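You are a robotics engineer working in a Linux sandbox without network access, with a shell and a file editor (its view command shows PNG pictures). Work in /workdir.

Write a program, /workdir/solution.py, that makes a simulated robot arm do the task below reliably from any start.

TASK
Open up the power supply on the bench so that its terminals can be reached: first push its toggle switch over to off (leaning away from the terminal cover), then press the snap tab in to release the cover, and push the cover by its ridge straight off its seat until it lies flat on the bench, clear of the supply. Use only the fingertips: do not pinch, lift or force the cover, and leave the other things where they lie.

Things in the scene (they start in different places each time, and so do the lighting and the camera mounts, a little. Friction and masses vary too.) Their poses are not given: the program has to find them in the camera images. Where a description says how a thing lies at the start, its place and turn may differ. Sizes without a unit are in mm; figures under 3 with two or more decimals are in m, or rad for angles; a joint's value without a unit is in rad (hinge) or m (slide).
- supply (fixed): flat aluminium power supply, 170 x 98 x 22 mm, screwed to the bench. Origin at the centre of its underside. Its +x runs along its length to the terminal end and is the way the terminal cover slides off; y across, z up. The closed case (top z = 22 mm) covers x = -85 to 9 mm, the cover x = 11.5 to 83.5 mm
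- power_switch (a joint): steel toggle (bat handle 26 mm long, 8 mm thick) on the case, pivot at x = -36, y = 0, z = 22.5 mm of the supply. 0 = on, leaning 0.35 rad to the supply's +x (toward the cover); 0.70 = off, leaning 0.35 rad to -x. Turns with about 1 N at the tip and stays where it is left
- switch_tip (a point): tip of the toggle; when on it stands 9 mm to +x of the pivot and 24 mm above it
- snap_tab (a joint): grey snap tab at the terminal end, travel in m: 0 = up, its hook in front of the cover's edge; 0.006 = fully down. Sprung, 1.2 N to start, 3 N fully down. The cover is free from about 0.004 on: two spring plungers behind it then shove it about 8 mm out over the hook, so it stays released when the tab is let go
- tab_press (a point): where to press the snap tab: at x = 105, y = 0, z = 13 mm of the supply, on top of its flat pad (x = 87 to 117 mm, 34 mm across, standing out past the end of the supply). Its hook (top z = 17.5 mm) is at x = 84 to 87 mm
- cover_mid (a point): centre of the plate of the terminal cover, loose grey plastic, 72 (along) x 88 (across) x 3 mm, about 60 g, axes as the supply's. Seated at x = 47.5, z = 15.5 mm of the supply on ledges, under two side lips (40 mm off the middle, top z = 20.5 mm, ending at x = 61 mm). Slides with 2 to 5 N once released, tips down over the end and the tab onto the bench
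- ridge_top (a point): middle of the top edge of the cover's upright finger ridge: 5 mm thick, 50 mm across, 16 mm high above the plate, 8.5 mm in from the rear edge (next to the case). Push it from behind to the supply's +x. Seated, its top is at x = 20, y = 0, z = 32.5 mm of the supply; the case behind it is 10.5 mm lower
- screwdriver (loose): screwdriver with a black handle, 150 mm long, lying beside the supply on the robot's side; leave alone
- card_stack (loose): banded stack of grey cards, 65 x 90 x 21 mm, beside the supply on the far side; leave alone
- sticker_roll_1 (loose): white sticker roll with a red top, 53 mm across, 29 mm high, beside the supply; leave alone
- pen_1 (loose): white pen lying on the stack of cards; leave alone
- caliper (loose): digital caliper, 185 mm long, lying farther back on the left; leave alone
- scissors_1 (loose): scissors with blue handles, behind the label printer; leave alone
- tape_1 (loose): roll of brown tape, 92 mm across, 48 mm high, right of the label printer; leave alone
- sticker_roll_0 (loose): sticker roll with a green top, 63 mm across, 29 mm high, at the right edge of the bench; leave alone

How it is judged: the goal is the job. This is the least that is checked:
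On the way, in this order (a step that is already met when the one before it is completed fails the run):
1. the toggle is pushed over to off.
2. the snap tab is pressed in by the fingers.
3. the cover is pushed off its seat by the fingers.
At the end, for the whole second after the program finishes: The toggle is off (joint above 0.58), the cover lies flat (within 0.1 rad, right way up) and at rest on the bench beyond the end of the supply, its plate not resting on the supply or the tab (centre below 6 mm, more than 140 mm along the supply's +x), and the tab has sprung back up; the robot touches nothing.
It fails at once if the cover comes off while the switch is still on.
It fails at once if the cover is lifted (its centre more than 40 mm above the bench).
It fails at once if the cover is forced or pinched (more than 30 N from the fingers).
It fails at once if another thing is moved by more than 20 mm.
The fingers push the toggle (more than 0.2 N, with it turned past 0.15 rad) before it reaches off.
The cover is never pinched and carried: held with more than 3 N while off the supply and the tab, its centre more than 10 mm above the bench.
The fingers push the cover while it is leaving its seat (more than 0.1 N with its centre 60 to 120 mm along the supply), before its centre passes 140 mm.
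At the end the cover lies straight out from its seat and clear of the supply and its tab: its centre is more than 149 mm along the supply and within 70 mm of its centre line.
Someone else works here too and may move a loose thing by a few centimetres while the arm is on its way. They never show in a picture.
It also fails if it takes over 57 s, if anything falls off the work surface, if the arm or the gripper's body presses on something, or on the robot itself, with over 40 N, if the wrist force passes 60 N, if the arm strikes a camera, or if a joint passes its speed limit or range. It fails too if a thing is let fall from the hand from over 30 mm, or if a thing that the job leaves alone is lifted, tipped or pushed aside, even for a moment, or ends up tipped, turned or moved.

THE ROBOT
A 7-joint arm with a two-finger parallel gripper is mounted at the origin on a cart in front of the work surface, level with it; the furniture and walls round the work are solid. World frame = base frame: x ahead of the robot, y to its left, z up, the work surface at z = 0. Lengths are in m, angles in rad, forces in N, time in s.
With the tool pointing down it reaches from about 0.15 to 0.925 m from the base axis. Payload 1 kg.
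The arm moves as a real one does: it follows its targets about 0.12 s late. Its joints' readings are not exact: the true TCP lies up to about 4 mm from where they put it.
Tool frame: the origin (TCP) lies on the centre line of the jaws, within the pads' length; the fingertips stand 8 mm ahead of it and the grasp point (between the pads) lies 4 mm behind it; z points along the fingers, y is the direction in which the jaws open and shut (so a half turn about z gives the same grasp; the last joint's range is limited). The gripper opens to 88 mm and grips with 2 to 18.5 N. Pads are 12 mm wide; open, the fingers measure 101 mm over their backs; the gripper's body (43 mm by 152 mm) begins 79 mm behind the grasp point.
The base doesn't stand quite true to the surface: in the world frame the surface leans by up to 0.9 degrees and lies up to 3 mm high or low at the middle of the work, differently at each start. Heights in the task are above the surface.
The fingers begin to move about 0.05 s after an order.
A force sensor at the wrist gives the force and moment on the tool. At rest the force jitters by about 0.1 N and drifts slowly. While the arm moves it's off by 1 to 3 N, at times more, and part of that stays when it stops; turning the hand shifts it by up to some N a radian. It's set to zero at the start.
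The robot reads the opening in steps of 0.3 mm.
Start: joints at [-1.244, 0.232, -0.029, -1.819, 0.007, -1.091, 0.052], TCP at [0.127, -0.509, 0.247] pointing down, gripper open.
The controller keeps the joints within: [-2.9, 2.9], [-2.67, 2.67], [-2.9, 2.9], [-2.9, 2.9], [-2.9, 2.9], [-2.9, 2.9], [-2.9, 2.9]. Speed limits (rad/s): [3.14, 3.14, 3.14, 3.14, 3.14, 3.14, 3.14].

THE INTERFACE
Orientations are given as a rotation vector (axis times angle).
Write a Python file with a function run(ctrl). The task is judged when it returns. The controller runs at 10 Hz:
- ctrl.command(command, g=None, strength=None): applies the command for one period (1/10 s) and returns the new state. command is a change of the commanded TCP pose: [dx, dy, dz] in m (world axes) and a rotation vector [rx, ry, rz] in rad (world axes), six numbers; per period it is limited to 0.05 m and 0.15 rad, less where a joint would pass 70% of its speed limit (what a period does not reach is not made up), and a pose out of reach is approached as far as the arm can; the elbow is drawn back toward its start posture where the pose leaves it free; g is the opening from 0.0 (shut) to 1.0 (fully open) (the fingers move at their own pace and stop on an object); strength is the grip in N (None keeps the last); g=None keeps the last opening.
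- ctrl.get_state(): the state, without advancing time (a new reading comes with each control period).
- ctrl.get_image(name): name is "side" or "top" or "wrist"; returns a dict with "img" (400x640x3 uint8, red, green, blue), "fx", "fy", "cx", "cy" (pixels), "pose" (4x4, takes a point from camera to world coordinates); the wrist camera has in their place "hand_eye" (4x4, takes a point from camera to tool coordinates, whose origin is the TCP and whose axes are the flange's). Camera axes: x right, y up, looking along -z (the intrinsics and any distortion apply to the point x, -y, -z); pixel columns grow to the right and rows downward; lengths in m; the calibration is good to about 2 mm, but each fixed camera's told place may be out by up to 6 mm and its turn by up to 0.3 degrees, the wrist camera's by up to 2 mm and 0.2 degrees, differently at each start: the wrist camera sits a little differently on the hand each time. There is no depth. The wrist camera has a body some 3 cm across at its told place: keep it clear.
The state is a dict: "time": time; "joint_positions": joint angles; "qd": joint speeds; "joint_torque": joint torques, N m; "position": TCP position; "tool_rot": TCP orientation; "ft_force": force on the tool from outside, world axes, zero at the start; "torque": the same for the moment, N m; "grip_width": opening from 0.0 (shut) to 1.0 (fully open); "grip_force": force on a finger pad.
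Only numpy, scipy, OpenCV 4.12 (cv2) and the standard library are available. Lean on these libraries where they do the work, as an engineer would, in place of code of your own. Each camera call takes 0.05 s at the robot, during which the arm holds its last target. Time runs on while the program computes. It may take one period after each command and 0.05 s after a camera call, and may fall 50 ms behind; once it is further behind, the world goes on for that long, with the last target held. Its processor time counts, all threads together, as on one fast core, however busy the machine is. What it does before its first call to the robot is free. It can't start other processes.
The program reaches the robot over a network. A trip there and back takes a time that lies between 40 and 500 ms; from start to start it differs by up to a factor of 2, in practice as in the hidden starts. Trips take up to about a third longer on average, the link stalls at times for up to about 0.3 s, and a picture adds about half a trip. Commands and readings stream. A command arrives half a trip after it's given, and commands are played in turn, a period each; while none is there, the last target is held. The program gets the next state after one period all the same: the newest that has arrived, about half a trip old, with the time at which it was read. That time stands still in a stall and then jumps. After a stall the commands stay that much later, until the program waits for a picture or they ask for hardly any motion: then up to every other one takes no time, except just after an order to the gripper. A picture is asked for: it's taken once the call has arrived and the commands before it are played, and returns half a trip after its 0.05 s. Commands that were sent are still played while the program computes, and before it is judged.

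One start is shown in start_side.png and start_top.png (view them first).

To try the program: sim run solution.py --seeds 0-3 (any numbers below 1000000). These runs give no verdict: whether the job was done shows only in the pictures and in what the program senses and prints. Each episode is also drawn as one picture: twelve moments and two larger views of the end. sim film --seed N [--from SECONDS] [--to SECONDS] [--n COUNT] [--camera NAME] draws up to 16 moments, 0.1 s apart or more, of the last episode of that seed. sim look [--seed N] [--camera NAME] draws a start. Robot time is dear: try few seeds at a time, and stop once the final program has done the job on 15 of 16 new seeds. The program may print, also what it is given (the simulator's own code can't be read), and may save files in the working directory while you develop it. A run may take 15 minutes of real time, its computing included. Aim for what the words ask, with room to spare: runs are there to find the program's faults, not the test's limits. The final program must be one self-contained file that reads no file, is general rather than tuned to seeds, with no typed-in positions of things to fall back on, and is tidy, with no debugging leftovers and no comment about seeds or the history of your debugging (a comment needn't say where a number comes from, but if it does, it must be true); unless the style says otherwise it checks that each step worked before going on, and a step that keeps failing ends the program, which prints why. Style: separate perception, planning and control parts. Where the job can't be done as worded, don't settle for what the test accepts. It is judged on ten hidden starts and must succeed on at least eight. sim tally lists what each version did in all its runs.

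View /workdir/start_side.png

View /workdir/start_top.png

```bash
cd /workdir; ls -la; sim --help; sim run --help; sim film --help; sim look --help; nproc; python3 -V
```

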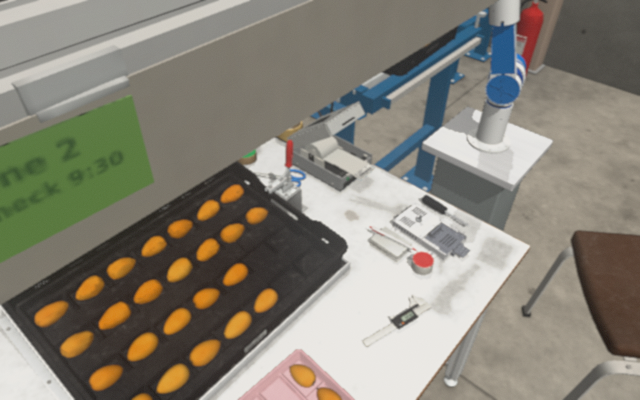

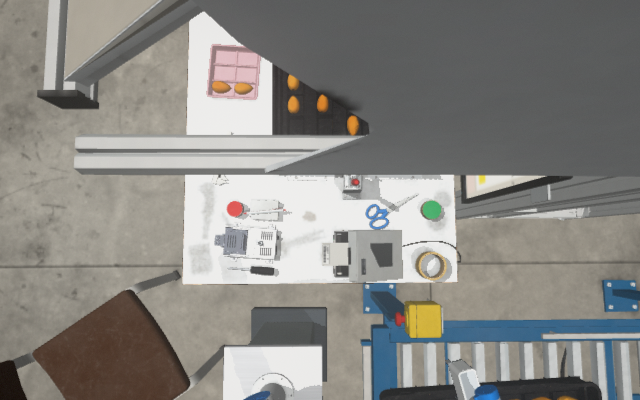

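```text
total 672
drwxr-xr-x  3 agent agent   4096 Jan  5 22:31 .
drwxr-xr-x 23 root  root    4096 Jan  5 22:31 ..
drwxr-xr-x  2 agent agent   4096 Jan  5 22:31 pics
-rw-r--r--  1 agent agent 363775 Jan  1  1970 start_side.png
-rw-r--r--  1 agent agent 309478 Jan  1  1970 start_top.png
usage: sim [-h] {run,look,film,tally} ...

positional arguments:
  {run,look,film,tally}

options:
  -h, --help            show this help message and exit
usage: sim run [-h] [--seeds SEEDS] [--film] program

positional arguments:
  program

options:
  -h, --help     show this help message and exit
  --seeds SEEDS
  --film
usage: sim film [-h] [--seed SEED] [--from START] [--to STOP] [--n N]
                [--camera CAMERA]

options:
  -h, --help       show this help message and exit
  --seed SEED
  --from START
  --to STOP
  --n N
  --camera CAMERA
usage: sim look [-h] [--seed SEED] [--camera CAMERA]

options:
  -h, --help       show this help message and exit
  --seed SEED
  --camera CAMERA
4
Python 3.13.15
```

```bash
cd /workdir; for s in 1 2 3 4 5 6; do sim look --seed $s --camera top; done; sim look --seed 1 --camera wrist; ls pics; python3 -c "import cv2,scipy,matplotlib;print(cv2.__version__)"
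```

```bash
cd /workdir; mkdir -p d; cat > p0.py <<'E'
import numpy as np, pickle, time
def run(ctrl):
    np.set_printoptions(precision=4,suppress=True)
    s=ctrl.get_state(); print(s)
    o={}
    for n in ['top','side','wrist']:
        im=ctrl.get_image(n); o[n]=im
        print(n,{k:v for k,v in im.items() if k!='img'}, ctrl.get_state()['time'])
    pickle.dump(o,open('d/p0.pkl','wb'))
    for i in range(12):
        s=ctrl.command([0,0,0.01 if i<3 else 0,0,0,0],g=0); print(s['time'],s['position'],s['grip_width'],s['ft_force'])
E
sim run p0.py --seeds 0
```

```text
picture: /workdir/pics/look_1.png
picture: /workdir/pics/look_2.png
picture: /workdir/pics/look_3.png
picture: /workdir/pics/look_4.png
picture: /workdir/pics/look_5.png
picture: /workdir/pics/look_6.png
picture: /workdir/pics/look_7.png
look_1.png
look_2.png
look_3.png
look_4.png
look_5.png
look_6.png
look_7.png
Traceback (most recent call last):
  File "<string>", line 1, in <module>
    import cv2,scipy,matplotlib;print(cv2.__version__)
    ^^^^^^^^^^^^^^^^^^^^^^^^^^^
ModuleNotFoundError: No module named 'matplotlib'
```

```text
seed 0: ran (3.3 s)
  peaks (forces smoothed over 0.04 s; joint_speed as a share of its limit): {'wrist_N': 0.36, 'joint_speed': 0.07}
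  printed:
    {'time': 0.0, 'joint_positions': array([-1.2435,  0.2315, -0.0286, -1.8194,  0.0076, -1.091 ,  0.0521]), 'qd': array([-0.0013, -0.0008, -0.0015,  0.0005,  0.0006,  0.0026,  0.0004]), 'joint_torque': array([ -0.0675, -13.0162,  -0.3562,   6.6391,  -0.2282,   0.0341,
             0.0276]), 'position': array([ 0.1268, -0.5094,  0.2465]), 'tool_rot': array([-2.4748,  1.9346,  0.0002]), 'ft_force': array([0., 0., 0.]), 'torque': array([-0.0033, -0.0021, -0.005 ]), 'grip_force': 0.0, 'grip_width': 1.0014185201997277}
    top {'fx': 411.00102262762226, 'fy': 411.00102262762226, 'cx': 327.68742730625644, 'cy': 199.29874423596948, 'pose': array([[ 0.0027,  0.9976, -0.0687,  0.5217],
           [-1.    ,  0.0022, -0.0069, -0.1662],
           [-0.0067,  0.0687,  0.9976,  1.3745],
           [ 0.    ,  0.    ,  0.    ,  1.    ]])} 0.1667
    side {'fx': 485.44290330598153, 'fy': 485.44290330598153, 'cx': 325.79026091911584, 'cy': 197.44610759222078, 'pose': array([[-0.661 , -0.5036,  0.5563,  1.3251],
           [ 0.7504, -0.4416,  0.4919,  0.4611],
           [-0.0021,  0.7426,  0.6698,  0.9489],
           [ 0.    ,  0.    ,  0.    ,  1.    ]])} 0.4083
    wrist {'fx': 444.8135377905917, 'fy': 444.8135377905917, 'cx': 317.6102150091446, 'cy': 193.44963701926693, 'hand_eye': array([[-0.0001,  0.9536,  0.301 ,  0.0797],
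           [ 1.    , -0.0002,  0.0009, -0.0069],
           [ 0.0009,  0.301 , -0.9536, -0.14  ],
           [ 0.    ,  0.    ,  0.    ,  1.    ]])} 0.625
    0.7167 [ 0.1268 -0.5094  0.2465] 1.0014185201997277 [-0.0003  0.0465  0.0607]
    0.8417 [ 0.1268 -0.5093  0.2469] 0.9863027689514299 [ 0.0208 -0.2391 -0.3687]
    0.9417 [ 0.1267 -0.509   0.2529] 0.8200295052201544 [-0.3144 -0.5697 -0.6725]
    1.0417 [ 0.1268 -0.5096  0.263 ] 0.6121879255560599 [0.1207 0.3792 0.3019]
    1.1333 [ 0.1268 -0.5099  0.2721] 0.4194620971402633 [0.2691 0.4447 0.0945]
    1.2583 [ 0.1268 -0.5099  0.2768] 0.1549364502950522 [-0.0241  0.0206  0.042 ]
    1.3333 [ 0.1267 -0.5096  0.2768] 0.034010440308669995 [-0.2021  0.0997 -0.0049]
    1.4417 [ 0.1268 -0.5094  0.2767] 0.003778937812074444 [-0.1377 -0.0107 -0.1792]
    1.5417 [ 0.1268 -0.5094  0.2767] 0.003778937812074444 [ 0.0741  0.0455 -0.0933]
    1.6417 [ 0.1267 -0.5095  0.2767] 0.003778937812074444 [ 0.0882 -0.0768  0.033 ]
    1.75 [ 0.1267 -0.5095  0.2767] 0.003778937812074444 [ 0.2383  0.1    -0.1943]
    1.8417 [ 0.1267 -0.5095  0.2767] 0.003778937812074444 [-0.0802  0.0645 -0.0472]
seed 0 drawn, picture: /workdir/pics/film_1_0.png
1 run
```

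```bash
cd /workdir; python3 -c "
import cv2,numpy as np
L=[cv2.imread(f'pics/look_{i}.png') for i in range(1,7)]
print(L[0].shape)
c=[cv2.resize(l[160:310,160:360],None,fx=3,fy=3,interpolation=cv2.INTER_CUBIC) for l in L]
cv2.imwrite('d/m.png',np.vstack([np.hstack(c[:3]),np.hstack(c[3:])]))"
```

View /workdir/d/m.png

View /workdir/pics/film_1_0.png

View /workdir/pics/look_7.png

```text
(400, 640, 3)
```

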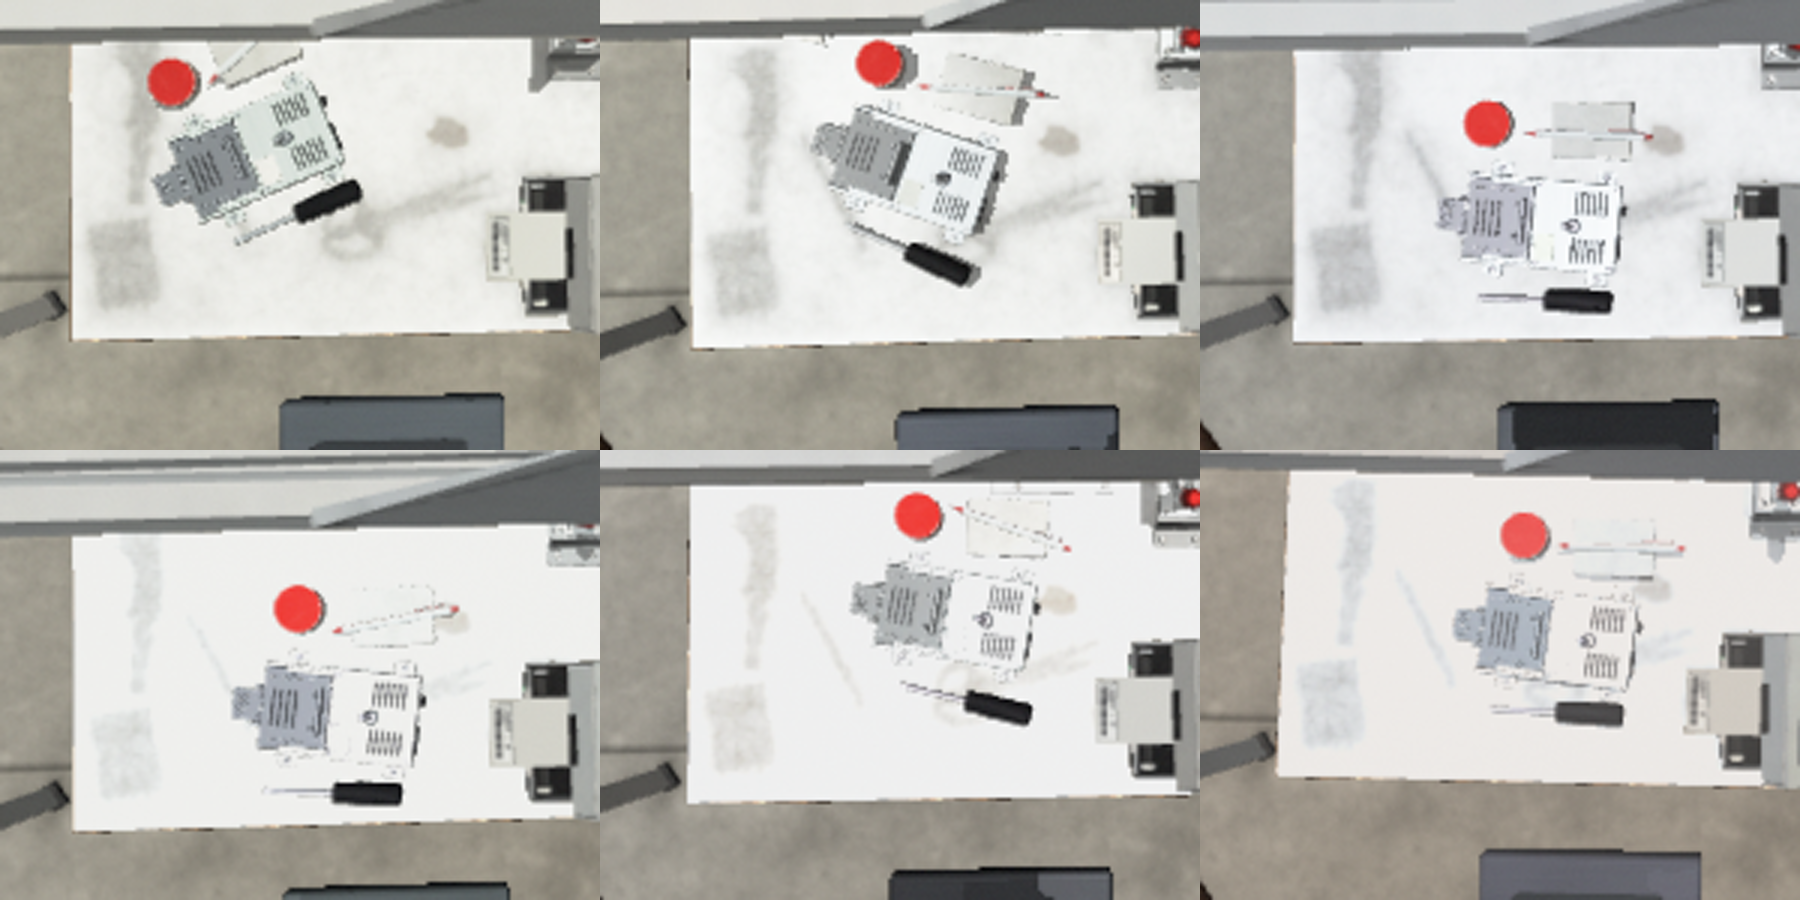

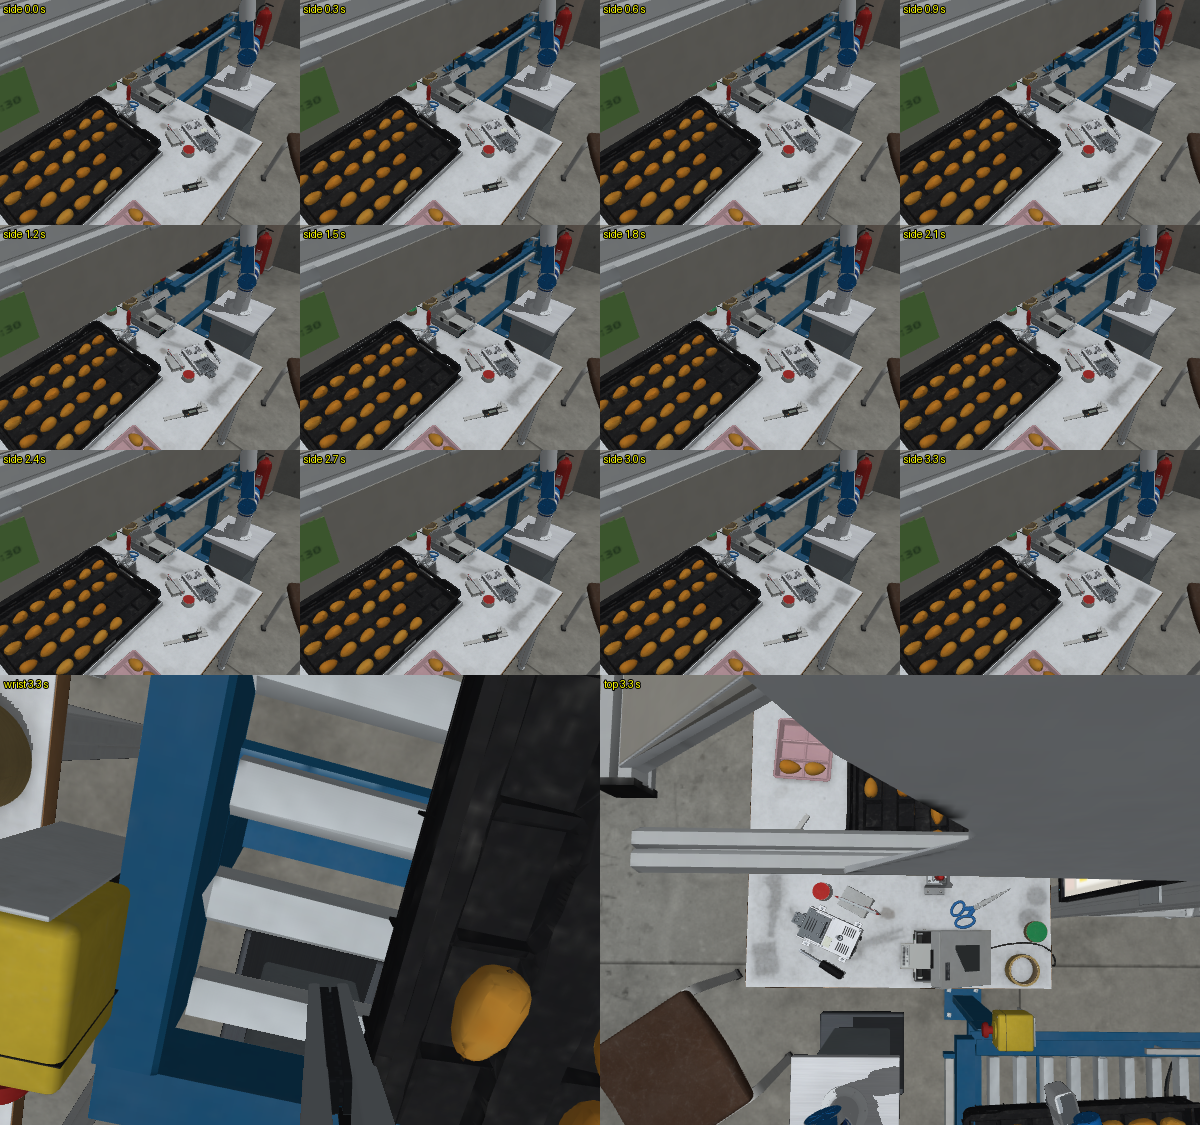

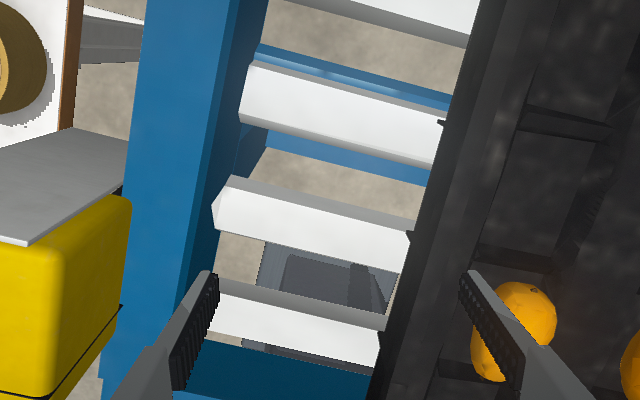

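```bash
cd /workdir; python3 -c "
import cv2,numpy as np,pickle
o=pickle.load(open('d/p0.pkl','rb'))
t=o['top']['img'][:,:,::-1];w=o['wrist']['img'][:,:,::-1];s=o['side']['img'][:,:,::-1]
a=cv2.resize(t[200:400,300:550],None,fx=4,fy=4,interpolation=cv2.INTER_CUBIC)
b=cv2.resize(w[:,:320],None,fx=2,fy=2,interpolation=cv2.INTER_CUBIC)
cv2.imwrite('d/m.png',np.hstack([a,b]))
cv2.imwrite('d/m2.png',cv2.resize(np.vstack([t,s]),None,fx=2,fy=2))"
```

View /workdir/d/m.png

View /workdir/d/m2.png

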